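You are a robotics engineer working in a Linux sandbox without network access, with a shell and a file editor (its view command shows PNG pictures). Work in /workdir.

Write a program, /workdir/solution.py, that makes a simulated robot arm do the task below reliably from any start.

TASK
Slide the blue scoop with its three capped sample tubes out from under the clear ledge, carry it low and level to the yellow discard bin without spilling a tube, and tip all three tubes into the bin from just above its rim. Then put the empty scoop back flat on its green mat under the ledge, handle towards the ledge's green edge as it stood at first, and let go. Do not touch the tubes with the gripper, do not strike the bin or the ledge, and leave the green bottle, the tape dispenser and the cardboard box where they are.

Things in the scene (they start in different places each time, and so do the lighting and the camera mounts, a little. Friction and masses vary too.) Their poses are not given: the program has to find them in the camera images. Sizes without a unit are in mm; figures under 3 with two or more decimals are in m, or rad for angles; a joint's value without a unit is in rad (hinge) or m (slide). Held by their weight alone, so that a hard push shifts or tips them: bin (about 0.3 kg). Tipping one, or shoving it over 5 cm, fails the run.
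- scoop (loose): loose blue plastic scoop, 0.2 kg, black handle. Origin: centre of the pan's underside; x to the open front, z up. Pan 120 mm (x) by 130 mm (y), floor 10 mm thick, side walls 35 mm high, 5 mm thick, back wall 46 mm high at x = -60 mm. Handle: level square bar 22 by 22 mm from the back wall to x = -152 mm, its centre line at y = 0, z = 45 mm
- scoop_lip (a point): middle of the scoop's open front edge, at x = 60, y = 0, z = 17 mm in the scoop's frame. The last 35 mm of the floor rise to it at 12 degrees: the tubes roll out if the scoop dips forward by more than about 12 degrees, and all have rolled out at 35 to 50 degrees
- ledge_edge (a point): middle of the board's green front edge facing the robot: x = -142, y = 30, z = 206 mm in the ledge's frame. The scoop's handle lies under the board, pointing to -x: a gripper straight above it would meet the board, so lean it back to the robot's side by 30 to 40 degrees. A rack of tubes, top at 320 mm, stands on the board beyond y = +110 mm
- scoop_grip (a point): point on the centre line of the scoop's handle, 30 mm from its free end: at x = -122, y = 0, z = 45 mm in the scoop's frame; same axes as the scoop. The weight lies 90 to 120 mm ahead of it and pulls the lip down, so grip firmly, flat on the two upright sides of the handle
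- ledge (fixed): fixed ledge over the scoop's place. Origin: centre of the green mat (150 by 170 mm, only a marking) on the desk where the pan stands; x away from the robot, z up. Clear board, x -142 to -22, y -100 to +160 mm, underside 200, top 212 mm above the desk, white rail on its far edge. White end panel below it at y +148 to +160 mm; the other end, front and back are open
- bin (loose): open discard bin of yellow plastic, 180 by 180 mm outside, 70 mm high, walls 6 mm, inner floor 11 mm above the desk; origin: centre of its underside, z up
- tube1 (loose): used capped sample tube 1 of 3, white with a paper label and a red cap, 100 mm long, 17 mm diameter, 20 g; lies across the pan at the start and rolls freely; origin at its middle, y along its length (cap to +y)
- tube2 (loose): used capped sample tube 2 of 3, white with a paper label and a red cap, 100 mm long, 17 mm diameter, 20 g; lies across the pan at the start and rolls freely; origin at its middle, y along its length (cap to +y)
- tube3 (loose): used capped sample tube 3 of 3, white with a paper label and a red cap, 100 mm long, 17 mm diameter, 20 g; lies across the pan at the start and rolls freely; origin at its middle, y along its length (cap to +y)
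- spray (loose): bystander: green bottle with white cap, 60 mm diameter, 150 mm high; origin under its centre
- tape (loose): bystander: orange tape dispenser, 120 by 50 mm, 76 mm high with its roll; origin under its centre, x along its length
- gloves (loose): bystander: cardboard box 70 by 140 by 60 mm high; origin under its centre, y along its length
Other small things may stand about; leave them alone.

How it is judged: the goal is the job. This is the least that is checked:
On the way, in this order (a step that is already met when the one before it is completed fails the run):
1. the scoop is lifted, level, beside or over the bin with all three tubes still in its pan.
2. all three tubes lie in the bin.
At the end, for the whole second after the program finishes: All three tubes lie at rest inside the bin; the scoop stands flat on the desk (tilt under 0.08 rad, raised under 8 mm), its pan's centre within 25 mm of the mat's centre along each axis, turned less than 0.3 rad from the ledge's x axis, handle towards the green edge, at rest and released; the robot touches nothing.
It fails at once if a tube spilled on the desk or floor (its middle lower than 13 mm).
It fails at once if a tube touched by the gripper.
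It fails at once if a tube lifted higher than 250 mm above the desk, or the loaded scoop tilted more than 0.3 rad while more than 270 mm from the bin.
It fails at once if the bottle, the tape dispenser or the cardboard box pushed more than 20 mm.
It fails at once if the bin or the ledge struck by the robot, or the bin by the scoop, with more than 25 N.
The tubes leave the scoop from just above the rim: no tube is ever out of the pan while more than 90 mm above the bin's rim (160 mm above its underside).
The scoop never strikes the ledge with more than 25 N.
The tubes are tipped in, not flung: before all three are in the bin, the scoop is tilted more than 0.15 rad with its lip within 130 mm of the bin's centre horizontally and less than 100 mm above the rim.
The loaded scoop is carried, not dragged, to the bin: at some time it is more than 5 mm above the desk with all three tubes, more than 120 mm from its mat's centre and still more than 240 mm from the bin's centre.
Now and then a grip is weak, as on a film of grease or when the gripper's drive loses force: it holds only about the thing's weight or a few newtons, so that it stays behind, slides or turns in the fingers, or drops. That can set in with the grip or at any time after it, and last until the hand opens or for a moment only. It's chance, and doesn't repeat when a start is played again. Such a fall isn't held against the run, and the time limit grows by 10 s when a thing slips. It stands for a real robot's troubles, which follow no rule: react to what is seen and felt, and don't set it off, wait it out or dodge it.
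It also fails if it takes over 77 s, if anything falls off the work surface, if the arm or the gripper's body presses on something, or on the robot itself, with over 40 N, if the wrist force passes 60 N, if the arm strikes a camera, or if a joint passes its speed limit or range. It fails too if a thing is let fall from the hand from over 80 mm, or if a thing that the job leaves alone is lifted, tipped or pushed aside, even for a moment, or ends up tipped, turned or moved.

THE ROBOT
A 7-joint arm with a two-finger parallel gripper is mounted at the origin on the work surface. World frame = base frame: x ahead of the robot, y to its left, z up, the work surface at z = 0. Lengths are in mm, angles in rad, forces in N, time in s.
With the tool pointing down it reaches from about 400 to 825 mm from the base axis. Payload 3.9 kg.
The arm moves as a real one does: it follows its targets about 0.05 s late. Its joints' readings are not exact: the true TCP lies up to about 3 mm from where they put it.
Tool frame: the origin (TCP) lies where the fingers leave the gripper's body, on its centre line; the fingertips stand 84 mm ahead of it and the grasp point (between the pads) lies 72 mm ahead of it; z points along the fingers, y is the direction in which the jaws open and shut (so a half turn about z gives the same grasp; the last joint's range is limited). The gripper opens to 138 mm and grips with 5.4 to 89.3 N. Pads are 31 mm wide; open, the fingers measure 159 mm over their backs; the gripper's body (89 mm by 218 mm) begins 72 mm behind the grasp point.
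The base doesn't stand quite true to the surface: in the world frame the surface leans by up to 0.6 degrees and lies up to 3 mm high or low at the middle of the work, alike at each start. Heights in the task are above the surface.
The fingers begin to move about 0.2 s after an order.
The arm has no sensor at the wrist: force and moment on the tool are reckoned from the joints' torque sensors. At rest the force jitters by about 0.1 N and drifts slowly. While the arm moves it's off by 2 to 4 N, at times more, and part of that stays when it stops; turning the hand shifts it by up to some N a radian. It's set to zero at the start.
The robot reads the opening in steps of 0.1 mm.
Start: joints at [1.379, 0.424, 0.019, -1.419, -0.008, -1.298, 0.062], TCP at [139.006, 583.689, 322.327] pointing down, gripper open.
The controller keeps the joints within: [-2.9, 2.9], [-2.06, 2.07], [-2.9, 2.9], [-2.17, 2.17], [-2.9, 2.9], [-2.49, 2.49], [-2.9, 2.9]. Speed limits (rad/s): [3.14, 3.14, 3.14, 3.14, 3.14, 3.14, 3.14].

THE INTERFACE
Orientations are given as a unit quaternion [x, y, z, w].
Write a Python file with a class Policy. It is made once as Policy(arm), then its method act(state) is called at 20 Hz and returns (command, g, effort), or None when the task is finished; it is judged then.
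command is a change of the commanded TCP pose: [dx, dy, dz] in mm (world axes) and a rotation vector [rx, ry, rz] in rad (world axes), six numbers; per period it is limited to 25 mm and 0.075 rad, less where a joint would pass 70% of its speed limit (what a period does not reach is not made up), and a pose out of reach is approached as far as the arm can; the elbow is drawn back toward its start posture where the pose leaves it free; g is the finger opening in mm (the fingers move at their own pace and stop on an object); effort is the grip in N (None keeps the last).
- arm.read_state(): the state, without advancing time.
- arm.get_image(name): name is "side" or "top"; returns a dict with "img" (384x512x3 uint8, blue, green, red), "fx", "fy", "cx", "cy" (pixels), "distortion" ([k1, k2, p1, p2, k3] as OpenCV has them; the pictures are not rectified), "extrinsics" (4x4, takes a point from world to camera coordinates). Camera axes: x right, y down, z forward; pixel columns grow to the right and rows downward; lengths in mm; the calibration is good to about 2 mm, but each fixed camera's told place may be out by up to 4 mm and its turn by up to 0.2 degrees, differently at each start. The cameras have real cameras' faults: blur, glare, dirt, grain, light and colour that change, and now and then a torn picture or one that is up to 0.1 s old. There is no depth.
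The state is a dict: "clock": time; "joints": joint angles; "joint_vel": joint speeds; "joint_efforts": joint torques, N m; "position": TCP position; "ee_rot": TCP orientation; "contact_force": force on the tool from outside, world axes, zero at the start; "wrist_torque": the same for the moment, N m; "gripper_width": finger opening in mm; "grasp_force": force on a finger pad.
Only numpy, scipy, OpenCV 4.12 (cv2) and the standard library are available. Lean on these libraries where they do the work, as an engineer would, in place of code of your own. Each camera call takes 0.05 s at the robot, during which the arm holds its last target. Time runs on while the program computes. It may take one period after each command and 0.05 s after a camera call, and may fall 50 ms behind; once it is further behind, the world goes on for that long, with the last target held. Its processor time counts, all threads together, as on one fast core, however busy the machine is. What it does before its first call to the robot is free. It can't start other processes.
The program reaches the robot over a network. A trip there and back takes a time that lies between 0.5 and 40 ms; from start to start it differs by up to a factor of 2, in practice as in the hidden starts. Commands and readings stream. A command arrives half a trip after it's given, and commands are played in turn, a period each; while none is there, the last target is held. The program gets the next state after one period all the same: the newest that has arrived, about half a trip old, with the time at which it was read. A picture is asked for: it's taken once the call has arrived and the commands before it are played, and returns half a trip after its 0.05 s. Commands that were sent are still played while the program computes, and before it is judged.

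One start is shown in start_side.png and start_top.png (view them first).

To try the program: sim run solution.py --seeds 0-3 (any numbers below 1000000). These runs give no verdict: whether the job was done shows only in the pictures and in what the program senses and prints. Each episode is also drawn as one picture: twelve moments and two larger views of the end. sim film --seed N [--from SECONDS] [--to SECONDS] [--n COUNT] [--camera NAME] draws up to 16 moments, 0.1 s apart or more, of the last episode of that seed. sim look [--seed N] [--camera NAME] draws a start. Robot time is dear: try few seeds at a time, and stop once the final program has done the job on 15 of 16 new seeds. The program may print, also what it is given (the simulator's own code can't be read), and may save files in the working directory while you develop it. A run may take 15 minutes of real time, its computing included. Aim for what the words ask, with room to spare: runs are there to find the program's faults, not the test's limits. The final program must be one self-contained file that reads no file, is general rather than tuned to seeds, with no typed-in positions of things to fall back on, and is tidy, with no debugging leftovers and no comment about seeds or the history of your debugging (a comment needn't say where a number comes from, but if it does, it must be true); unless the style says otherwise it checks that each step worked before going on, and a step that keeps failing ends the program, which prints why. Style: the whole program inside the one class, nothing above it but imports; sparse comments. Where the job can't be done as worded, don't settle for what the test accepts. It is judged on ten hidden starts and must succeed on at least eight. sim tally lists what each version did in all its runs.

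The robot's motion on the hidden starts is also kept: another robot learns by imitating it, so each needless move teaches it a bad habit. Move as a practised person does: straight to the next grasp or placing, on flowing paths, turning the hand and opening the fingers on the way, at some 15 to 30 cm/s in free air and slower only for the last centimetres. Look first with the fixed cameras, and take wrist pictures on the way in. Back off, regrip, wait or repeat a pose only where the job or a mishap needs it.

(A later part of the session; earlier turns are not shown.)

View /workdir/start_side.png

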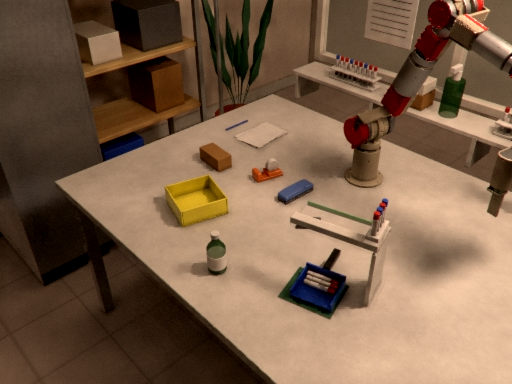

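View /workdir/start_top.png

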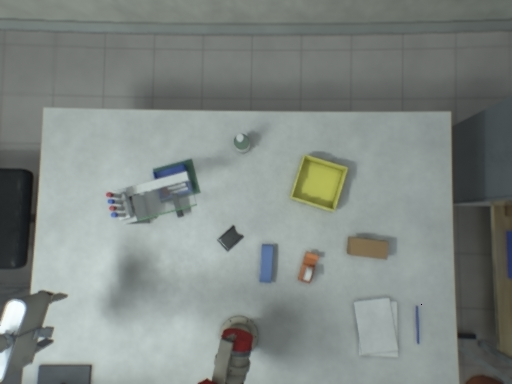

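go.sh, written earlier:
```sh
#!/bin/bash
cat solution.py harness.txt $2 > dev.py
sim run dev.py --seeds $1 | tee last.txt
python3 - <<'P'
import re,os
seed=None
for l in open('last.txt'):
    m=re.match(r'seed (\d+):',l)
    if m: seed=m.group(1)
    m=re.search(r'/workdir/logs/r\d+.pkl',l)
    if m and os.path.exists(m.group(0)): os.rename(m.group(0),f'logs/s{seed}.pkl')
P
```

```bash
cd /workdir && cat -n solution.py | sed -n 1,360p
```

```bash
cd /workdir && cat -n solution.py | sed -n 361,760p
```

```bash
cd /workdir && cat go.sh fault.py harness.txt brief.py ends.py; sim tally | tail -40
```

```text
     1	import itertools
     2	
     3	import cv2
     4	import numpy as np
     5	from scipy.interpolate import BSpline, interp1d
     6	from scipy.optimize import differential_evolution, least_squares
     7	from scipy.spatial.transform import Rotation
     8	
     9	
    10	class Policy:
    11	    """Empties the scoop into the bin and puts it back on its mat.
    12	
    13	    A pose is (x, y, z, yaw, pitch); positive pitch dips the frame's x axis. The hand's frame sits
    14	    at the grasp point with the fingers along -z. A grip is the hand's (x, z, pitch) in the scoop's
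    15	    frame. A box is (x0, x1, y0, y1, z0, z1).
    16	    """
    17	
    18	    PAN = (-60, 60, -65, 65, 0, 35)
    19	    WALLS = (-60, 60, -65, 65, 12, 35)  # the pan without its base, which the lip overhangs
    20	    BACK = (-60, -55, -65, 65, 0, 46)
    21	    HANDLE = (-152, -60, -11, 11, 34, 56)
    22	    MAT = (-75, 75, -85, 85, 0, 1)
    23	    EDGE = (-143, -141, -100, 160, 200, 212)
    24	    RAIL = (-52, -20, -100, 160, 200, 226)
    25	    PANEL = (-142, -22, 148, 160, 0, 200)
    26	    RACK = (-142, -22, 110, 160, 212, 320)
    27	    BIN = (-90, 90, -90, 90, 0, 70)
    28	    BOTTLE = (-30, 30, -30, 30, 0, 150)
    29	    BODY = (-45, 28, -107, 107, 72, 184)  # slimmer on the side that faces the ledge
    30	    NECK = (-35, 35, -35, 35, 184, 280)
    31	    WRIST = (-65, 65, -65, 65, 280, 390)
    32	    FINGERS = (-16, 16, -22, 22, -12, 72)
    33	    OPEN_FINGERS = [(-16, 16, 38, 49, -12, 72), (-16, 16, -49, -38, -12, 72)]
    34	
    35	    DT = 0.05
    36	    TCP_BACK, WRIST_BACK, SHOULDER = 72, 331, (0, 0, 234)
    37	    OPENING, FIRM, LIGHT = 76, 85, 30
    38	    CARRY_HEIGHT, POUR_HEIGHT = 13, 90
    39	    CONTRAST = {"dark": 0.06, "blue": 0.03, "green": 0.012, "yellow": 0.05}
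    40	
    41	    def __init__(self, arm):
    42	        cv2.setNumThreads(1)
    43	        self.arm = arm
    44	        self.opening, self.effort = self.OPENING, self.FIRM
    45	        self.loaded = True
    46	        self.steps = self.run()
    47	
    48	    def act(self, state):
    49	        self.state = state
    50	        try:
    51	            return next(self.steps, None)
    52	        except RuntimeError as reason:
    53	            print("Stopped:", reason)
    54	            return None
    55	
    56	    # Geometry
    57	
    58	    @staticmethod
    59	    def corners(box):
    60	        return np.array(list(itertools.product(box[:2], box[2:4], box[4:])), float)
    61	
    62	    @staticmethod
    63	    def lattice(*axes):
    64	        return np.stack(np.meshgrid(*axes, indexing="ij"), -1).reshape(-1, len(axes)).astype(float)
    65	
    66	    @staticmethod
    67	    def axes(pose):
    68	        return Rotation.from_euler("ZY", pose[..., 3:]).as_matrix()
    69	
    70	    def place(self, pose, points):
    71	        return np.asarray(points, float) @ self.axes(pose).swapaxes(-1, -2) + pose[..., None, :3]
    72	
    73	    def local(self, pose, points):
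    74	        return (points - pose[..., None, :3]) @ self.axes(pose)
    75	
    76	    def shifted(self, pose, ahead=0, up=0, pitch=0):
    77	        """Move along the pose's own x and z axes, then pitch."""
    78	        axes = self.axes(pose)
    79	        ahead, up, pitch = (np.asarray(value)[..., None] for value in (ahead, up, pitch))
    80	        return pose + (ahead * axes[..., 0] + up * axes[..., 2]) @ np.eye(3, 5) + pitch * np.eye(5)[4]
    81	
    82	    def hand_on(self, scoop, grip):
    83	        return self.shifted(scoop, *grip.T)
    84	
    85	    def scoop_in(self, hand, grip):
    86	        x, z, pitch = grip.T
    87	        return self.shifted(self.shifted(hand, pitch=-pitch), -x, -z)
    88	
    89	    def lip_of(self, hand, grip):
    90	        """The pose of the held scoop's lower front edge."""
    91	        return self.shifted(self.scoop_in(hand, grip), self.PAN[1])
    92	
    93	    @staticmethod
    94	    def gap(points, box):
    95	        """Signed distance from a box to the nearest of the points."""
    96	        low, high = np.reshape(box, (3, 2)).T
    97	        x, y, z = np.moveaxis(np.maximum(low - points, points - high), -1, 0)
    98	        outside = np.sqrt(np.maximum(x, 0) ** 2 + np.maximum(y, 0) ** 2 + np.maximum(z, 0) ** 2)
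    99	        return (outside + np.minimum(np.maximum(np.maximum(x, y), z), 0)).min(-1)
   100	
   101	    @staticmethod
   102	    def evolve(cost, bounds, size, rounds):
   103	        return differential_evolution(cost, bounds, popsize=size, maxiter=rounds, tol=1e-3, polish=False,
   104	                                      vectorized=True, updating="deferred", rng=0).x
   105	
   106	    def over_bin(self, scoop):
   107	        pan = self.place(scoop, self.lattice([-60, 0, 60], [-65, 0, 65], [0]))
   108	        return self.gap(self.local(self.bin, pan), self.BIN[:4] + (-100, 500)) < 0
   109	
   110	    # Vision
   111	
   112	    def look(self, names=("side", "top"), frames=1):
   113	        shots = [[self.arm.get_image(name) for _ in range(frames)] for name in names]
   114	        return [self.make_view(series) for series in shots]
   115	
   116	    @staticmethod
   117	    def make_view(shots):
   118	        """An undistorted picture, as colour scores relative to the desk nearby."""
   119	        cam = shots[0]
   120	        K = np.array([[cam["fx"], 0, cam["cx"]], [0, cam["fy"], cam["cy"]], [0, 0, 1]])
   121	        image = cv2.undistort(np.mean([shot["img"] for shot in shots], 0, np.float32), K, cam["distortion"])
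   122	        small = cv2.resize(image, None, fx=0.25, fy=0.25, interpolation=cv2.INTER_AREA).astype(np.uint8)
   123	        desk = cv2.medianBlur(cv2.morphologyEx(small, cv2.MORPH_CLOSE, np.ones((5, 5))), 25)
   124	        desk = cv2.resize(cv2.GaussianBlur(desk.astype(np.float32), (0, 0), 2), image.shape[1::-1])
   125	        b, g, r = cv2.split(cv2.GaussianBlur(image, (0, 0), 0.6) / (desk + 1))
   126	        grey = (b + g + r) / 3
   127	        level = grey + 0.2
   128	        return {"P": K @ cam["extrinsics"][:3], "dark": 1 - grey,
   129	                "blue": np.clip((b - (g + r) / 2) / level, -0.1, 0.6),
   130	                "green": np.clip((g - (b + r) / 2) / level, -0.05, 0.3),
   131	                "yellow": np.clip((np.minimum(g, r) - b) / level, 0, 0.8),
   132	                "red": (r - np.maximum(g, b)) / level}
   133	
   134	    @staticmethod
   135	    def project(view, points):
   136	        q = points @ view["P"][:, :3].T + view["P"][:, 3]
   137	        return q[..., :2] / q[..., 2:]
   138	
   139	    @staticmethod
   140	    def sample(image, uv):
   141	        rows = uv.reshape(-1, uv.shape[-2], 2).astype(np.float32)
   142	        return cv2.remap(image, rows, None, cv2.INTER_LINEAR).reshape(uv.shape[:-1])
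   143	
   144	    def seen(self, view, colour, points):
   145	        return self.sample(view[colour], self.project(view, points))
   146	
   147	    def match(self, views, probes, poses):
   148	        """How well each pose's probes, given as (points, colour, weight), match the pictures."""
   149	        placed = [(self.place(poses, points), colour, weight) for points, colour, weight in probes]
   150	        return sum(weight * self.seen(view, colour, points).mean(-1)
   151	                   for view in views for points, colour, weight in placed)
   152	
   153	    def search(self, views, probes, poses):
   154	        return poses[self.match(views, probes, poses).argmax()]
   155	
   156	    def near(self, pose, span, step, turn, turn_step):
   157	        shifts = np.arange(-span, span + 1, step)
   158	        return pose + self.lattice(shifts, shifts, [0], np.arange(-turn, turn + 1e-6, turn_step), [0])
   159	
   160	    def workspace(self, step):
   161	        poses = self.lattice(np.arange(150, 860, step), np.arange(-700, 701, step), [0], [0], [0])
   162	        return poses[np.hypot(*poses.T[:2]) < 900]
   163	
   164	    def cover_mask(self, view, covers, border):
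   165	        mask = np.zeros(view["dark"].shape, np.uint8)
   166	        for pose, box in covers:
   167	            hull = cv2.convexHull(self.project(view, self.place(pose, self.corners(box))).round().astype(np.int32))
   168	            cv2.fillConvexPoly(mask, hull, 1)
   169	        return cv2.dilate(mask, np.ones((2 * border + 1,) * 2))
   170	
   171	    def outline(self, view, pose, box, covers):
   172	        """Points on a box's silhouette that no cover hides, with their outward normals."""
   173	        vertices = self.corners(box)
   174	        uv = self.project(view, self.place(pose, vertices))
   175	        ring = cv2.convexHull(uv.astype(np.float32), returnPoints=False).ravel()
   176	        points, normals = [], []
   177	        for i, j in zip(ring, np.roll(ring, -1)):
   178	            d = uv[j] - uv[i]
   179	            length = np.hypot(*d)
   180	            for t in np.arange(1.25, length - 1, 1.5) / length:
   181	                points.append(vertices[i] + t * (vertices[j] - vertices[i]))
   182	                normals.append([d[1] / length, -d[0] / length])
   183	        points, normals = np.array(points), np.array(normals)
   184	        free = self.sample(self.cover_mask(view, covers, 1), self.project(view, self.place(pose, points))) == 0
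   185	        return points[free], normals[free]
   186	
   187	    def refine(self, views, poses, parts_of):
   188	        """Fit the x, y and yaw of things to colour edges; each picture may shift by about a pixel.
   189	
   190	        parts_of(*poses) lists the parts as (thing, box, colour, covers). Returns the poses and, for
   191	        each part, how many of its outline points lie on an edge.
   192	        """
   193	        def unpack(x):
   194	            return poses + x[:size].reshape(-1, 3) @ np.eye(5)[[0, 1, 3]], x[size:].reshape(-1, 2)
   195	
   196	        def errors(x):
   197	            moved, shifts = unpack(x)
   198	            return [((self.project(views[v], self.place(moved[thing], points)) + shifts[v] - found) * normals).sum(1)
   199	                    for _, v, thing, points, normals, found in matches]
   200	
   201	        def residuals(x):
   202	            return np.concatenate([np.arcsinh(2 * error) / 2 for error in errors(x)] + [1e-3 * x[:size], 2 * x[size:]])
   203	
   204	        size = 3 * len(poses)
   205	        x = np.zeros(size + 2 * len(views))
   206	        for reach in (5, 3, 2):
   207	            moved, shifts = unpack(x)
   208	            offsets = np.arange(-reach, reach + 0.1, 0.25)
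   209	            parts, matches = parts_of(*moved), []
   210	            for (n, (thing, box, colour, covers)), (v, view) in itertools.product(enumerate(parts), enumerate(views)):
   211	                points, normals = self.outline(view, moved[thing], box, covers)
   212	                if len(points):
   213	                    uv = self.project(view, self.place(moved[thing], points)) + shifts[v]
   214	                    line, half = uv[:, None] + offsets[:, None] * normals[:, None], 0.75 * normals[:, None]
   215	                    step = self.sample(view[colour], line - half) - self.sample(view[colour], line + half)
   216	                    best = step.argmax(1)
   217	                    good = (step.max(1) > self.CONTRAST[colour]) & (best > 0) & (best < len(offsets) - 1)
   218	                    matches.append((n, v, thing, points[good], normals[good], line[good, best[good]]))
   219	            x = least_squares(residuals, x, x_scale="jac", ftol=1e-3).x
   220	        support = np.zeros(len(parts))
   221	        for (n, *_), error in zip(matches, errors(x)):
   222	            support[n] += np.sum(np.abs(error) < 1)
   223	        return unpack(x)[0], support
   224	
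   225	    def scoop_probes(self):
   226	        walls = np.r_[self.lattice(np.linspace(-50, 50, 5), [-60, 60], [28]),
   227	                      self.lattice([-56, 40, 52], np.linspace(-50, 50, 5), [20])]
   228	        around = np.r_[self.lattice(np.linspace(-50, 50, 4), [-95, 95], [20]),
   229	                       self.lattice([-110, 90], np.linspace(-60, 60, 4), [20])]
   230	        bar = self.lattice(np.linspace(-145, -80, 6), [0], [48])
   231	        flanks = self.lattice(np.linspace(-145, -100, 3), [-27, 27], [48])
   232	        return [(walls, "blue", 2), (around, "blue", -2), (bar, "dark", 1), (flanks, "dark", -1)]
   233	
   234	    def scoop_parts(self, scoop, covers):
   235	        pan, back, handle = ((scoop, box) for box in (self.PAN, self.BACK, self.HANDLE))
   236	        return [(0, self.WALLS, "blue", [back, handle] + covers), (0, self.HANDLE, "dark", [pan, back] + covers),
   237	                (0, self.BACK, "dark", [(scoop, (-55,) + self.PAN[1:]), handle] + covers)]
   238	
   239	    def covers(self, hand):
   240	        return [(hand, self.BODY), (self.ledge, self.RAIL), (self.bottle, self.BOTTLE)]
   241	
   242	    def spot_scoop(self, views):
   243	        """A rough pose for the scoop standing on the desk, from the two likeliest blue patches."""
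   244	        floor = self.lattice(np.linspace(-45, 45, 5), np.linspace(-50, 50, 5), [18])
   245	        probes, spots, found = self.scoop_probes(), self.workspace(15), []
   246	        for _ in range(2):
   247	            spot = self.search(views, [(floor, "blue", 1), (floor, "dark", 0.15)], spots)
   248	            spots = spots[np.hypot(*(spots - spot).T[:2]) > 150]
   249	            found.append(self.search(views, probes, self.near(spot, 27, 9, np.pi, 0.12)))
   250	        return self.search(views, probes, self.near(self.search(views, probes, np.array(found)), 12, 4, 0.15, 0.03))
   251	
   252	    def find_station(self, views):
   253	        """The scoop on its mat and the ledge, and whether both were seen well."""
   254	        def parts_of(scoop, ledge):
   255	            covers = [(ledge, self.RAIL), (ledge, self.PANEL)]
   256	            return self.scoop_parts(scoop, covers) + [
   257	                (1, self.MAT, "dark", [(scoop, box) for box in (self.PAN, self.BACK, self.HANDLE)] + covers),
   258	                (1, self.EDGE, "green", [(ledge, self.RACK), (ledge, self.RAIL)])]
   259	
   260	        scoop = self.spot_scoop(views)
   261	        along = np.linspace(-95, 105, 12)
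   262	        mat = np.r_[self.lattice(np.linspace(-70, 70, 5), [-79, 79], [0]), self.lattice([69], [-40, 0, 40], [0])]
   263	        probes = [(self.lattice([-142], along, [206]), "green", 6),
   264	                  (self.lattice([-160, -124], along[::2], [206]), "green", -6),
   265	                  (mat, "dark", 1), (mat * 1.2, "dark", -1)]
   266	        ledge = self.search(views, probes, self.near(scoop, 30, 5, 0.3, 0.04))
   267	        (scoop, ledge), support = self.refine(views, np.array([scoop, ledge]), parts_of)
   268	        return scoop, ledge, np.all(support >= [25, 15, 0, 50, 25])
   269	
   270	    def find_bin(self, views):
   271	        inside = self.lattice(np.linspace(-75, 75, 5), np.linspace(-75, 75, 5), [45])
   272	        spot = self.search(views, [(inside, "yellow", 1)], self.workspace(20))
   273	        rim = np.r_[self.lattice(np.linspace(-82, 82, 6), [-82, 82], [66]),
   274	                    self.lattice([-82, 82], np.linspace(-50, 50, 4), [66])]
   275	        pose = self.search(views, [(rim, "yellow", 1), (rim * [1.25, 1.25, 1], "yellow", -1)],
   276	                           self.near(spot, 24, 6, np.pi / 4, 0.08))
   277	        (pose,), support = self.refine(views, pose[None], lambda _: [(0, self.BIN, "yellow", [])])
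   278	        return pose, support[0] >= 70
   279	
   280	    def find_bottle(self, views):
   281	        """The place where both cameras see something dark and green at the height of its shoulder."""
   282	        angles = np.arange(8) * np.pi / 4
   283	        ring = np.c_[np.cos(angles), np.sin(angles), np.zeros(8)]
   284	        spots = self.workspace(10)
   285	        spots = spots[np.hypot(*(spots - self.shifted(self.ledge, -50)).T[:2]) > 150]
   286	        inner, outer = (self.place(spots, ring * radius + [0, 0, 105]) for radius in (22, 58))
   287	        score = 1
   288	        for view, against_yellow in zip(views, (0, 2)):
   289	            glass = view["dark"].clip(0, 0.4) + 4 * view["green"] - against_yellow * view["yellow"]
   290	            contrast = self.sample(glass, self.project(view, inner)) - self.sample(glass, self.project(view, outer))
   291	            score = score * contrast.mean(-1).clip(0)
   292	        return spots[score.argmax()], score.max() > 0.02
   293	
   294	    def find_clutter(self, top):
   295	        """Points round the tops of the other things; the orange and brown ones are the tall ones."""
   296	        known = [(self.scoop, self.HANDLE), (self.ledge, self.MAT), (self.ledge, (-142, -22, -100, 160, 0, 226)),
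   297	                 (self.ledge, self.RACK), (self.bin, self.BIN), (self.bottle, self.BOTTLE)]
   298	        xs, ys = np.arange(200, 780, 5), np.arange(-650, 500, 5)
   299	        cells = self.lattice(xs, ys, [20]).reshape(len(xs), len(ys), 3)
   300	        uv = self.project(top, cells)
   301	        red, yellow, blue = (self.sample(top[colour], uv) for colour in ("red", "yellow", "blue"))
   302	        black = self.sample(cv2.morphologyEx(top["dark"], cv2.MORPH_TOPHAT, np.ones((27, 27))), uv) > 0.42
   303	        warm = (red > 0.2) | (((red > 0.08) | (yellow > 0.15)) & ~black)
   304	        marked = warm | black | (blue > 0.12)
   305	        marked &= self.sample(self.cover_mask(top, known, 6), uv) == 0
   306	        marked = cv2.morphologyEx(marked.astype(np.uint8), cv2.MORPH_OPEN, np.ones((4, 4)))
   307	        points = [np.empty((0, 3))]
   308	        for contour in cv2.findContours(marked, cv2.RETR_EXTERNAL, cv2.CHAIN_APPROX_NONE)[0]:
   309	            column, row = contour[::5, 0].T
   310	            height = 76 if warm[row, column].mean() > 0.4 else 42
   311	            points.append(np.c_[cells[row, column, :2], np.full(len(row), height)])
   312	        return np.concatenate(points)
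   313	
   314	    def survey(self):
   315	        for _ in range(4):
   316	            views = self.look(frames=2)
   317	            self.scoop, self.ledge, station_seen = self.find_station(views)
   318	            self.bin, bin_seen = self.find_bin(views)
   319	            self.bottle, bottle_seen = self.find_bottle(views)
   320	            if station_seen and bin_seen and bottle_seen:
   321	                return self.map_obstacles(self.find_clutter(views[1]))
   322	        raise RuntimeError("the scoop, the ledge, the bin or the bottle cannot be made out")
   323	
   324	    def relocate(self):
   325	        """Find the scoop after it has left the hand; by the bin it may lie tilted."""
   326	        hand, probes = self.hand(), self.scoop_probes()
   327	        covers = self.covers(hand) + [(hand, box) for box in self.OPEN_FINGERS]
   328	        for _ in range(3):
   329	            views = self.look(frames=2)
   330	            scoop = self.spot_scoop(views)
   331	            if np.hypot(*(scoop - self.bin)[:2]) < 220:
   332	                x, y = scoop[:2]
   333	                bounds = [(x - 70, x + 70), (y - 70, y + 70), (0, 110), (hand[3] - 1, hand[3] + 1), (-0.4, 1.3)]
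   334	                loose = self.evolve(lambda poses: -self.match(views, probes, poses.T), bounds, 50, 50)
   335	                scoop = loose if self.over_bin(loose) and loose[2] > 8 else loose * [1, 1, 0, 1, 0]
   336	            (scoop,), support = self.refine(views, scoop[None], lambda pose: self.scoop_parts(pose, covers))
   337	            if support.sum() >= 30:
   338	                self.loaded = self.loaded or self.sees_caps(views[1], scoop, 48)
   339	                return scoop
   340	        raise RuntimeError("the scoop is not to be seen upright anywhere")
   341	
   342	    def sag(self, view, before):
   343	        """How far the scoop dips beyond its grip, in a side picture asked for at hand pose `before`."""
   344	        after = self.hand(self.arm.read_state())
   345	        scoop = self.scoop_in(before, self.grip)
   346	        points, normals = self.outline(view, scoop, self.WALLS,
   347	                                       self.covers(before) + [(scoop, self.BACK), (scoop, self.HANDLE)])
   348	        if len(points) < 10:
   349	            return 0.0
   350	        moments, dips = self.lattice(np.linspace(-1.5, 1, 11), np.arange(-0.12, 0.6, 0.008)).T
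   351	        hands = before + np.outer(moments, after - before)
   352	        uv = self.project(view, self.place(self.scoop_in(hands, self.grip - np.outer(dips, [0, 0, 1])), points))
   353	        contrast = self.sample(view["blue"], uv - 1.5 * normals) - self.sample(view["blue"], uv + 1.5 * normals)
   354	        return dips[contrast.mean(1).argmax()] - self.sag_zero
   355	
   356	    def sees_caps(self, top, pose, half):
   357	        """Whether red caps show on the square of the given half width round the pose."""
   358	        across = np.arange(-half, half + 1, 4)
   359	        red = self.seen(top, "red", self.place(pose, self.lattice(across, across, [22])))
   360	        return np.sum(red > max(np.median(red), 0) + 0.12) >= 3
```

```text
   361	
   362	    # Planning
   363	
   364	    def map_obstacles(self, clutter):
   365	        """Groups of points, each with the clearance wanted from it."""
   366	        across, along = np.linspace(-142, -22, 7), np.linspace(-100, 160, 21)
   367	        ledge = np.r_[self.lattice([-142], along, [200]), self.lattice([-142], along[::4], [212]),
   368	                      self.lattice(across[1:], [-100], [200, 226]), self.lattice(across[::3], [148], [20, 70, 130]),
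   369	                      self.lattice(across[::6], [110, 160], [265, 320])]
   370	        side = np.linspace(-98, 98, 9)
   371	        rim = np.r_[self.lattice(side, [-98, 98], [70]), self.lattice([-98, 98], side[1:-1], [70])]
   372	        self.obstacles = [(self.place(self.ledge, ledge), 20), (self.place(self.bin, rim), 21),
   373	                          (self.place(self.bottle, self.lattice([0], [0], [30, 60, 90, 125])), 60)]
   374	        if len(clutter):
   375	            self.obstacles.append((clutter, 10))
   376	
   377	    def extension(self, hands):
   378	        """Distance from shoulder to wrist: below 400 the elbow swings out, near 350 the arm is at its limit."""
   379	        return np.linalg.norm(self.shifted(hands, up=self.WRIST_BACK)[..., :3] - self.SHOULDER, axis=-1)
   380	
   381	    def shortfalls(self, hands, grip=None, scoop=None):
   382	        """By how much hand poses miss their clearances and the arm's reach, holding or nearing the scoop."""
   383	        boxes = [self.BODY, self.NECK, self.WRIST] + (self.OPEN_FINGERS if grip is None else [self.FINGERS])
   384	        held = None if grip is None else self.scoop_in(hands, grip)
   385	        terms = []
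   386	        for points, margin in self.obstacles:
   387	            around = self.local(hands, points)
   388	            gaps = [self.gap(around, box) for box in boxes]
   389	            if held is not None:
   390	                around = self.local(held, points)
   391	                gaps += [self.gap(around, self.PAN[:5] + (100,)), self.gap(around, self.HANDLE)]
   392	            terms.append(margin - np.min(gaps, 0))
   393	        if scoop is not None:
   394	            points = np.r_[self.lattice(np.linspace(-152, -62, 10), [-11, 11], [34, 56]),
   395	                           self.lattice([-60], np.linspace(-65, 65, 9), [46])]
   396	            around = self.local(hands, self.place(scoop, points))
   397	            terms.append(20 - np.min([self.gap(around, box) for box in boxes], 0))
   398	        extension = self.extension(hands)
   399	        terms += [1.5 * (364 - extension), 0.08 * (400 - extension), extension - 860]
   400	        return np.maximum(np.stack(terms, -1), 0)
   401	
   402	    def cost(self, hands, grip=None):
   403	        return (self.shortfalls(hands, grip) ** 2).sum(-1)
   404	
   405	    def choose_grip(self):
   406	        """More lean clears the board above the handle; less fits between its corner and the arm's base."""
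   407	        grips = self.lattice(np.arange(-130, -119, 2), [46, 50], -np.radians(np.arange(22, 31)))
   408	        x, z, pitch = grips.T
   409	        corner = self.place(self.ledge, [-142, -100, 0])[0]
   410	        bearing, height = np.arctan2(corner[1], corner[0]), z + self.CARRY_HEIGHT
   411	        rise = height + self.WRIST_BACK * np.cos(pitch) - self.SHOULDER[2]
   412	        radius = np.sqrt(362 ** 2 - rise ** 2) - self.WRIST_BACK * np.sin(pitch)
   413	        passing = np.c_[radius * np.cos(bearing), radius * np.sin(bearing), height, np.full_like(x, bearing), pitch]
   414	        preference = (0.5 * (x + 122)) ** 2 + (1.5 * (z - 46)) ** 2 + (np.degrees(pitch) + 27) ** 2
   415	        return grips[np.argmin(self.cost(self.hand_on(self.scoop, grips)) + self.shortfalls(passing)[:, 0] ** 2
   416	                               + preference)]
   417	
   418	    def choose_pour(self):
   419	        """The handiest level pose with the lip a little short of the bin's centre."""
   420	        headings = np.arctan2(self.bin[1], self.bin[0]) + np.linspace(-1.2, -0.1, 23)
   421	        centres = self.lattice(self.bin[:1], self.bin[1:2], [self.POUR_HEIGHT], headings, [0])
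   422	        hands = self.hand_on(self.shifted(centres, -90), self.grip)
   423	        return hands[np.argmin(self.cost(hands, self.grip) + (3 * (headings - self.targets[-1][3])) ** 2)]
   424	
   425	    def choose_rest(self):
   426	        offsets = self.lattice(np.arange(-9, 10, 3), [-6, 0, 6], [0], np.linspace(-0.09, 0.09, 7), [0])
   427	        scoops = np.c_[self.place(self.ledge, offsets[:, :3]), self.ledge[3:] + offsets[:, 3:]]
   428	        hands = self.hand_on(scoops - [0, 0, 1, 0, 0], self.grip)
   429	        return hands[np.argmin(self.cost(hands, self.grip) + ((offsets * [0.6, 0.8, 0, 60, 0]) ** 2).sum(1))]
   430	
   431	    def choose_landing(self, lip, slipped):
   432	        """Where near the lip the slipping scoop can be lowered, lip first, and gripped again."""
   433	        def trouble(spots):
   434	            lips = spots.T @ np.eye(5)[[0, 1, 3]]
   435	            total = (((lips - lip) * [1, 1, 0, 150, 0]) ** 2).sum(1) * weight ** 2
   436	            for share in np.linspace(0, 1, 5):
   437	                grip = self.grip + share * (slipped - self.grip)
   438	                scoops = self.shifted(lips + [0, 0, 0, 0, share * lip[4]], -self.PAN[1])
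   439	                total += self.cost(self.hand_on(scoops, grip), grip)
   440	            return total
   441	
   442	        span = np.clip(10 + lip[2] + 200 * lip[4], 10, 120)
   443	        weight = 5 / span
   444	        bounds = lip[[0, 1, 3], None] + np.outer([span, span, span / 200], [-1, 1])
   445	        return self.evolve(trouble, bounds, 12, 16) @ np.eye(5)[[0, 1, 3]]
   446	
   447	    def route(self, head, tail, grip=None, scoop=None):
   448	        """A smooth, clear path between the given first and last control poses; low when holding the scoop."""
   449	        def terms(hands):
   450	            found = self.shortfalls(hands, grip, scoop)
   451	            found = found * (1 + found / 4)
   452	            if grip is None:
   453	                return np.c_[found, np.maximum(40 - hands[:, 2], 0)]
   454	            height = self.scoop_in(hands, grip)[:, 2] - self.CARRY_HEIGHT
   455	            return np.c_[found, height * np.where(height < 0, 0.7 * basis[:, inner].sum(1), 0.14)]
   456	
   457	        def controls(x):
   458	            points = straight.copy()
   459	            points[inner, :free] = x.reshape(-1, free) / scale[:free]
   460	            return points
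   461	
   462	        def residuals(x):
   463	            points = controls(x)
   464	            return np.r_[terms(basis @ points).ravel(), (bending @ (points * scale))[:, :free].ravel()]
   465	
   466	        def jacobian(x):
   467	            hands = basis @ controls(x)
   468	            base = terms(hands)
   469	            slopes = np.stack([terms(hands + 0.1 * unit) - base for unit in np.diag(1 / scale)[:free]], -1) / 0.1
   470	            chained = np.einsum("ntd,nc->ntcd", slopes, basis[:, inner]).reshape(-1, len(x))
   471	            return np.r_[chained, np.kron(bending[:, inner], np.eye(free))]
   472	
   473	        free, scale = (5 if grip is None else 4), np.array([1, 1, 1, 250, 250])
   474	        span = np.linalg.norm((tail[0] - head[-1]) * scale)
   475	        between = np.linspace(head[-1], tail[0], 3 + min(int(span / 70), 6))[1:-1]
   476	        straight = np.vstack([head, between, tail])
   477	        count, inner = len(straight), slice(len(head), len(head) + len(between))
   478	        spline = BSpline(np.r_[[0] * 3, np.linspace(0, 1, count - 2), [1] * 3], np.eye(count), 3)
   479	        basis = spline(np.linspace(0, 1, 42)[1:-1])
   480	        bending = np.r_[0.25 * np.diff(np.eye(count), 2, 0), 0.06 * np.diff(np.eye(count), 1, 0)]
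   481	        bulge, fits = np.sin(np.linspace(0, np.pi, len(between) + 2)[1:-1, None]), []
   482	        for detour in ([-40, 0, 30, 0, 0],) if grip is None else ([10, 0, 0, 0.15, 0], [30, 0, 0, 0.5, 0], [0, 0, 60, 0, 0]):
   483	            guess = ((between + bulge * detour) * scale)[:, :free].ravel()
   484	            fits.append(least_squares(residuals, guess, jacobian, x_scale=20, ftol=2e-3, max_nfev=30))
   485	            if self.shortfalls(basis @ controls(fits[-1].x), grip, scoop)[5:-5].max() < 7:
   486	                break
   487	        return spline(np.linspace(0, 1, 150)) @ controls(min(fits, key=lambda fit: fit.cost).x)
   488	
   489	    def sweep(self, lips, grips):
   490	        """The hand's path while the scoop's front edge and the grip each go straight from first to last."""
   491	        return self.hand_on(self.shifted(np.linspace(*lips, 40), -self.PAN[1]), np.linspace(*grips, 40))
   492	
   493	    def lifted(self, hand):
   494	        return hand + [0, 0, self.CARRY_HEIGHT, 0, 0]
   495	
   496	    def pace(self, path, speed, gentle=(0, 0)):
   497	        """A pose for each period: slower near a gentle end and while elbow and wrist swing round."""
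   498	        def travel(points):
   499	            return np.linalg.norm(np.diff(points, axis=0), axis=-1)
   500	
   501	        swing = np.interp(self.extension(path), [350, 360, 378, 400, 425, 450], [2.4, 1.8, 1.25, 0.65, 0.15, 0])
   502	        wrist, pan = self.shifted(path, up=self.WRIST_BACK)[:, :3], self.shifted(path, 100, -60)[:, :3]
   503	        lengths = np.max([travel(path[:, :3]), travel(pan), 0.8 * travel(wrist), 300 * travel(path[:, 3:])], 0)
   504	        done = np.r_[0, np.cumsum(lengths + 1e-6)]
   505	        care = gentle[0] * np.exp(-done[1:] / 25) + gentle[1] * np.exp((done[:-1] - done[-1]) / 25)
   506	        times = np.r_[0, np.cumsum(np.hypot(np.diff(done) * (1 + 2.5 * care), 190 * np.diff(swing).clip(0)))] / speed
   507	        progress = np.interp(np.linspace(0, times[-1], int(times[-1] / self.DT) + 2), times, done)
   508	        window = np.convolve(np.ones(12), np.ones(3)) / 36  # about as long as one sway of the arm
   509	        progress = np.convolve(np.pad(progress, len(window) - 1, "edge"), window, "valid")
   510	        return interp1d(done, path, axis=0)(progress.clip(0, done[-1]))[1:]
   511	
   512	    @staticmethod
   513	    def chain(first, second, overlap):
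   514	        """Start the second move while the first is still slowing down."""
   515	        poses = np.r_[first, np.tile(first[-1], (len(second) - overlap, 1))]
   516	        poses[-len(second):] += second - first[-1]
   517	        return poses
   518	
   519	    # Motion
   520	
   521	    def hand(self, state=None):
   522	        state = state or self.state
   523	        turn = Rotation.from_quat(state["ee_rot"])
   524	        return np.r_[state["position"] + turn.apply([0, 0, self.TCP_BACK]), turn.as_euler("ZYX")[:2]]
   525	
   526	    def tool(self, hand):
   527	        return self.shifted(hand, up=self.TCP_BACK)[:3], Rotation.from_euler("ZYX", [*hand[3:], np.pi])
   528	
   529	    def step(self, target):
   530	        """One period's command, with a slow trim against the arm's sag and friction."""
   531	        (due, due_turn), (last, last_turn), (new, new_turn) = map(self.tool, self.targets + [target])
   532	        error = np.r_[due - self.state["position"],
   533	                      (due_turn * Rotation.from_quat(self.state["ee_rot"]).inv()).as_rotvec()]
   534	        self.force_zero = self.force_zero + 0.05 * (self.state["contact_force"] - self.force_zero)
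   535	        if np.linalg.norm(self.state["contact_force"] - self.force_zero) > 32 or np.linalg.norm(error[:3]) > 40:
   536	            raise RuntimeError("the arm is blocked")
   537	        self.targets = [self.targets[-1], target]
   538	        return np.r_[new - last, (new_turn * last_turn.inv()).as_rotvec()] + 0.04 * error, self.opening, self.effort
   539	
   540	    def follow(self, poses):
   541	        for pose in poses:
   542	            yield self.step(pose)
   543	
   544	    def hold(self, periods):
   545	        yield from self.follow([self.targets[-1]] * periods)
   546	
   547	    def move(self, goal, speed):
   548	        yield from self.follow(self.pace(np.linspace(self.targets[-1], goal, 20), speed))
   549	
   550	    def has_handle(self):
   551	        return 16 < self.state["gripper_width"] < 32
   552	
   553	    def squeezing(self):
   554	        return self.state["grasp_force"] > 0.5 * self.effort
   555	
   556	    def still_level(self, tolerance):
   557	        before = self.hand()
   558	        return self.sag(self.look(["side"])[0], before) < tolerance
   559	
   560	    def carry(self, poses, glances=()):
   561	        """Follow the poses, glancing at the scoop before the given ones; False as soon as the grip fails."""
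   562	        for i, pose in enumerate(poses):
   563	            if i + 1 in glances:
   564	                continue  # getting a pose ahead makes up for the picture's pause
   565	            yield self.step(pose)
   566	            if not self.has_handle() or (i in glances and not self.still_level(0.045)):
   567	                return False
   568	            # Once over the bin, a loaded scoop is best tipped even by a failing hand.
   569	            if not self.squeezing() and not (self.loaded and self.over_bin(self.scoop_in(pose, self.grip))):
   570	                return False
   571	        return True
   572	
   573	    # The job
   574	
   575	    def run(self):
   576	        self.targets, self.force_zero = [self.hand()] * 2, self.state["contact_force"]
   577	        self.survey()
   578	        for _ in range(5):
   579	            if not ((yield from self.pick()) and (yield from self.transport())):
   580	                print("The grip failed; taking the scoop afresh.")
   581	                yield from self.recover()
   582	            elif self.finished():
   583	                return
   584	            self.scoop = self.relocate()
   585	        raise RuntimeError("the scoop keeps slipping or missing its mat")
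   586	
   587	    def pick(self):
   588	        self.grip = self.choose_grip()
   589	        start, goal = self.targets[-1], self.hand_on(self.scoop, self.grip)
   590	        if np.linalg.norm((goal - start) * [1, 1, 1, 100, 0]) < 25:
   591	            path = np.linspace(start, goal, 20)
   592	        else:
   593	            path = self.route([start], [self.shifted(goal, up=25), goal], scoop=self.scoop)
   594	        poses = self.pace(path, 270, (0, 1))
   595	        yield from self.follow(poses[:-2])
   596	        self.opening, self.effort = 0, self.FIRM
   597	        yield from self.follow(poses[-2:])
   598	        self.grip = self.present_grip()
   599	        self.plan_ahead()
   600	        for _ in range(20):
   601	            yield from self.hold(1)
   602	            if self.squeezing():
   603	                break
   604	        if not (self.has_handle() and self.squeezing()):
   605	            return False
   606	        self.grip, self.sag_zero = self.present_grip(), 0.0
   607	        self.sag_zero = np.clip(self.sag(self.look(["side"])[0], self.hand()), -0.1, 0.1)
   608	        return True
   609	
   610	    def present_grip(self):
   611	        hand = self.hand()
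   612	        x, _, z = self.local(self.scoop, hand[:3])[0]
   613	        return np.array([x, z, hand[4] - self.scoop[4]])
   614	
   615	    def plan_ahead(self):
   616	        """Plan the way to the bin, if it is needed, while the fingers close."""
   617	        start, self.pour, self.way = self.targets[-1], self.choose_pour(), None
   618	        if self.over_bin(self.scoop):
   619	            lip = self.lip_of(start, self.grip)
   620	            rise = np.array([0, 0, max(self.POUR_HEIGHT - min(lip[2], self.scoop[2]), 10), 0, 0])
   621	            levelling = self.sweep([lip + rise, self.lip_of(self.pour, self.grip)], [self.grip] * 2)
   622	            self.way = self.chain(self.pace(np.linspace(start, start + rise, 20), 150), self.pace(levelling, 180), 5)
   623	        elif self.loaded:
   624	            self.way = self.pace(self.route([start, self.lifted(start)], [self.pour], self.grip), 190, (1, 0))
   625	
   626	    def plan_return(self, head):
   627	        rest = self.choose_rest()
   628	        return self.pace(self.route(head, [self.lifted(rest), rest], self.grip), 230, (len(head) > 1, 1))
   629	
   630	    def transport(self):
   631	        """Empty the held scoop if it is still loaded, take it to its mat and let go."""
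   632	        if self.loaded:
   633	            home = yield from self.empty()
   634	        elif self.way is not None:
   635	            home = self.plan_return([self.pour]) if (yield from self.carry(self.way)) else None
   636	        else:
   637	            home = self.plan_return([self.targets[-1], self.lifted(self.targets[-1])])
   638	        if home is None or not (yield from self.carry(home[:-1])):
   639	            return False
   640	        self.opening = self.OPENING
   641	        yield from self.follow([home[-1]] * 6)
   642	        yield from self.move(self.shifted(home[-1], up=45), 200)
   643	        return True
   644	
   645	    def empty(self):
   646	        """Carry the scoop to the bin and tip it. Returns the poses that lead home, or None after a slip."""
   647	        # A scoop that turns in the fingers keeps its tubes only while it is low, so look before it rises.
   648	        way, heights = self.way, self.scoop_in(self.way, self.grip)[:, 2]
   649	        aloft, rising = np.argmax(heights > 11) + 4, np.argmax(heights > 20)
   650	        if self.over_bin(self.scoop):
   651	            glances = []
   652	        else:
   653	            glances = [aloft, rising] if rising > aloft + 8 else [min(aloft, rising + 1)]
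   654	        lip = self.lip_of(self.pour, self.grip)
   655	        for tilt in (0.82, 1.0, 1.0):
   656	            tipping = self.sweep([lip, np.r_[lip[:2], self.BIN[5] + 13, lip[3], tilt]], [self.grip] * 2)
   657	            if not (yield from self.carry(self.chain(way, self.pace(tipping, 170), 8), glances)):
   658	                return None
   659	            held = self.squeezing() and self.still_level(0.3)
   660	            self.loaded = False
   661	            if not held:
   662	                return None
   663	            levelling = self.pace(tipping[::-1], 240)
   664	            home, level = self.chain(levelling, self.plan_return([self.pour]), 10), len(levelling) - 5
   665	            if not (yield from self.carry(home[:level])):
   666	                return None
   667	            hand, views = self.hand(), self.look()
   668	            if self.sag(views[0], hand) > 0.14:
   669	                return None
   670	            self.loaded = self.sees_caps(views[1], self.scoop_in(hand, self.grip), 48)
   671	            if not self.loaded:
   672	                return home[level:]
   673	            way, glances = np.linspace(self.targets[-1], self.pour, 10), []
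   674	        raise RuntimeError("a tube will not leave the scoop")
   675	
   676	    def recover(self):
   677	        """Stop, put the scoop down if it is still in the fingers, and open the hand."""
   678	        speed = self.targets[-1] - self.targets[-2]
   679	        speed[2] = min(speed[2], 0)
   680	        yield from self.follow(self.targets[-1] + np.outer(np.cumsum([0.7, 0.5, 0.3, 0.1]), speed))
   681	        if self.has_handle() and self.targets[-1][2] > self.grip[1] + 5:
   682	            yield from self.put_down()
   683	        self.opening = self.OPENING
   684	        yield from self.hold(9)
   685	        hand = self.targets[-1]
   686	        if self.over_bin(self.scoop_in(hand, self.grip)) or hand[2] > 200:
   687	            yield from self.move(np.r_[self.pour[:2], max(hand[2], 250), self.pour[3:]], 200)
   688	
   689	    def slipped_grip(self):
   690	        hand = self.hand()
   691	        dips = np.arange(-0.1, 1.45 - self.scoop_in(hand, self.grip)[4], 0.02)
   692	        grips = self.grip - np.outer(dips, [0, 0, 1])
   693	        grips = grips[self.lip_of(hand, grips)[:, 2] > -3]
   694	        if len(grips) == 0:
   695	            return self.grip
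   696	        return grips[self.match(self.look(), self.scoop_probes(), self.scoop_in(hand, grips)).argmax()]
   697	
   698	    def put_down(self):
   699	        """Land the lip on a free spot and lower the handle round it."""
   700	        hand = self.targets[-1]
   701	        by_bin = self.over_bin(self.scoop_in(hand, self.grip)) and hand[2] > 110
   702	        if by_bin:
   703	            yield from self.move(np.r_[hand[:2], 280, hand[3:]], 200)
   704	            if not self.has_handle():
   705	                return
   706	        slipped = self.slipped_grip()
   707	        lip = self.lip_of(self.targets[-1], slipped)
   708	        between = np.r_[self.shifted((self.bin + self.ledge) / 2 * [1, 1, 0, 0, 0], 50)[:2], lip[2], 0, lip[4]]
   709	        flat = self.choose_landing(between if by_bin else lip, slipped)
   710	        landed = flat + [0, 0, 0, 0, lip[4]]
   711	        if by_bin:
   712	            above = landed + [0, 0, lip[2], 0, 0]
   713	            yield from self.follow(self.chain(self.pace(self.sweep([lip, above], [slipped] * 2), 220),
   714	                                              self.pace(self.sweep([above, landed + [0, 0, 5, 0, 0]], [slipped] * 2), 180), 6))
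   715	            lip = landed + [0, 0, 5, 0, 0]
   716	        self.effort = self.LIGHT
   717	        yield from self.follow(self.pace(self.sweep([lip, flat], [slipped, self.grip]), 160))
   718	
   719	    def finished(self):
   720	        views = self.look()
   721	        scoop, ledge, seen = self.find_station(views)
   722	        if not (seen and np.hypot(*(ledge - self.ledge)[:2]) < 15):
   723	            scoop, ledge = self.relocate(), self.ledge
   724	        if np.abs(self.local(ledge, scoop[:3])).max() > 17 or abs(scoop[3] - ledge[3]) > 0.2:
   725	            return False
   726	        if self.sees_caps(views[1], self.bin, 80):
   727	            print("Done: the scoop is empty and on its mat, and there are tubes in the bin.")
   728	        else:
   729	            print("The scoop is empty and on its mat, but no tube is to be seen in the bin.")
   730	        return True
```

```text
#!/bin/bash
cat solution.py harness.txt $2 > dev.py
sim run dev.py --seeds $1 | tee last.txt
python3 - <<'P'
import re,os
seed=None
for l in open('last.txt'):
    m=re.match(r'seed (\d+):',l)
    if m: seed=m.group(1)
    m=re.search(r'/workdir/logs/r\d+.pkl',l)
    if m and os.path.exists(m.group(0)): os.rename(m.group(0),f'logs/s{seed}.pkl')
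P
import sys
# trigger expression, kind (grease|drive|drop), duration in periods
trig,kind,dur=sys.argv[1:4]
open('fault.txt','w').write(f'''
    _f = 0
    _n = 0
    def act(self, state):
        if self._f == 1 and '{kind}' == 'grease' or self._f == 2 and self._n < 8 and '{kind}' == 'grease' and self.opening == 0:
            state = dict(state, grasp_force=85.0 if state['grasp_force'] > 2 else 0.0)
        return _Base.act(self, state) if False else self._act2(state)
    def _act2(self, state):
        import pickle
        c = _Base.act(self, state)
        if c is not None:
            h = self.targets[-1]; self._n += 1
            if self._f == 0 and self.opening == 0 and ({trig}): self._f = 1; self._n = 0; print('  %.1f FAULT' % state['clock'])
            if self._f == 1 and (self.opening > 0 or self._n >= {dur}): self._f = 2; self._n = 0
            if self._f == 1: c = (c[0], 30, 85) if '{kind}' == 'drop' else (c[0], c[1], 5.4)
        self._log.append((state, self.targets[-1].copy(), c, np.zeros(6), np.copy(getattr(self, 'grip', None))))
        if c is None or len(self._log) % 20 == 0:
            pickle.dump((self._log, self._pics, {{k: getattr(self, k, None) for k in ('scoop', 'ledge', 'bin', 'bottle', 'obstacles')}}), open(self._name, 'wb'))
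        return c
''')


_Base = Policy
class Policy(_Base):
    def __init__(self, arm):
        import time
        outer = self
        self._log, self._pics = [], []
        self._name = '/workdir/logs/r%d.pkl' % (time.time() * 1e6 % 1e12)
        class Arm:
            def get_image(s, n):
                im = arm.get_image(n); outer._pics.append((len(outer._log), n, im)); return im
            def read_state(s): return arm.read_state()
        print(self._name)
        super().__init__(Arm())
    def act(self, state):
        import pickle
        c = super().act(state)
        c = self.meddle(state, c)
        self._log.append((state, self.targets[-1].copy(), c, getattr(self, 'error', np.zeros(6)), np.copy(getattr(self, 'grip', None))))
        if c is None or len(self._log) % 20 == 0:
            pickle.dump((self._log, self._pics, {k: getattr(self, k, None) for k in ('scoop', 'ledge', 'bin', 'bottle', 'obstacles')}), open(self._name, 'wb'))
        return c
    def meddle(self, state, c):
        return c
    def sag(self, view, before):
        r = super().sag(view, before); print('  %.1f sag %.2f z %.0f' % (self.state['clock'], r, self.scoop_in(before, self.grip)[2])); return r
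    def sees_caps(self, top, pose, half):
        across = np.arange(-half, half + 1, 4)
        red = self.seen(top, "red", self.place(pose, self.lattice(across, across, [22])))
        r = super().sees_caps(top, pose, half); print('  caps', half, r, 'max %.2f med %.2f' % (red.max(), np.median(red))); return r
    def relocate(self):
        r = super().relocate(); print('  %.1f relocated' % self.state['clock'], r.round(2).tolist()); return r
    def slipped_grip(self):
        r = super().slipped_grip(); print('  %.1f slipped by %.2f' % (self.state['clock'], self.grip[2] - r[2])); return r
    def find_station(self, views):
        r = super().find_station(views); print('  station', r[1][[0, 1, 3]].round(2).tolist(), self.local(r[1], r[0][:3])[0, :2].round(1), round((r[0] - r[1])[3], 2), r[2]); return r
import re,sys
t=sys.stdin.read()
t=re.sub(r'\n    /workdir/logs\S+','',t); t=re.sub(r'\n  peaks \(.*?\):','',t); t=t.replace('\n  printed:',''); t=re.sub(r'\n      ',' |',t); t=re.sub(r'seed \d+ drawn.*\n','',t)
print(t.replace(' of it while the program computed',''))
import cv2,sys,numpy as np,re
fs=re.findall(r'seed (\d+) drawn, picture: (\S+)',open('last.txt').read()); t=[]
for s,f in fs:
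    im=cv2.imread(f)[675+130:675+290,80:470]; im=cv2.resize(im,None,fx=1.9,fy=1.9,interpolation=cv2.INTER_CUBIC); cv2.putText(im,s,(5,25),0,.9,(0,0,255),2); t.append(im)
if len(t)%2: t.append(t[0]*0)
cv2.imwrite('pics/ends.png',np.vstack([np.hstack(t[i:i+2]) for i in range(0,len(t),2)]))
versions 1-4: 17 runs
version 5, dev.py: 2 runs, on seeds 10-11; peak wrist force 18 N, highest fall 0 mm, largest shift of a thing to be left alone 0 mm
version 6, dev.py: 8 runs, on seeds 1-8; peak wrist force 17 N, highest fall 70 mm, largest shift of a thing to be left alone 0 mm
version 7, dev.py: 1 runs, on seeds 12; peak wrist force 3 N, highest fall 8 mm, largest shift of a thing to be left alone 0 mm
version 8, dev.py: 4 runs, on seeds 20-23; peak wrist force 8 N, highest fall 74 mm, largest shift of a thing to be left alone 0 mm
version 9, dev.py: 1 runs, on seeds 24; peak wrist force 8 N, highest fall 67 mm, largest shift of a thing to be left alone 0 mm
version 10, dev.py: 1 runs, on seeds 25; peak wrist force 7 N, highest fall 64 mm, largest shift of a thing to be left alone 0 mm
version 11, dev.py: 1 runs, on seeds 26; peak wrist force 39 N, highest fall 36 mm, largest shift of a thing to be left alone 0 mm
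version 12, dev.py: 1 runs, on seeds 26; peak wrist force 8 N, highest fall 40 mm, largest shift of a thing to be left alone 0 mm
version 13, dev.py: 1 runs, on seeds 27; peak wrist force 14 N, highest fall 66 mm, largest shift of a thing to be left alone 0 mm
version 14, dev.py: 1 runs, on seeds 28; peak wrist force 4 N, highest fall 58 mm, largest shift of a thing to be left alone 0 mm
version 15, dev.py: 1 runs, on seeds 29; peak wrist force 8 N, highest fall 60 mm, largest shift of a thing to be left alone 0 mm
version 16, dev.py: 8 runs, on seeds 30-37; peak wrist force 10 N, highest fall 68 mm, largest shift of a thing to be left alone 0 mm
The program as it stands hasn't run.
```

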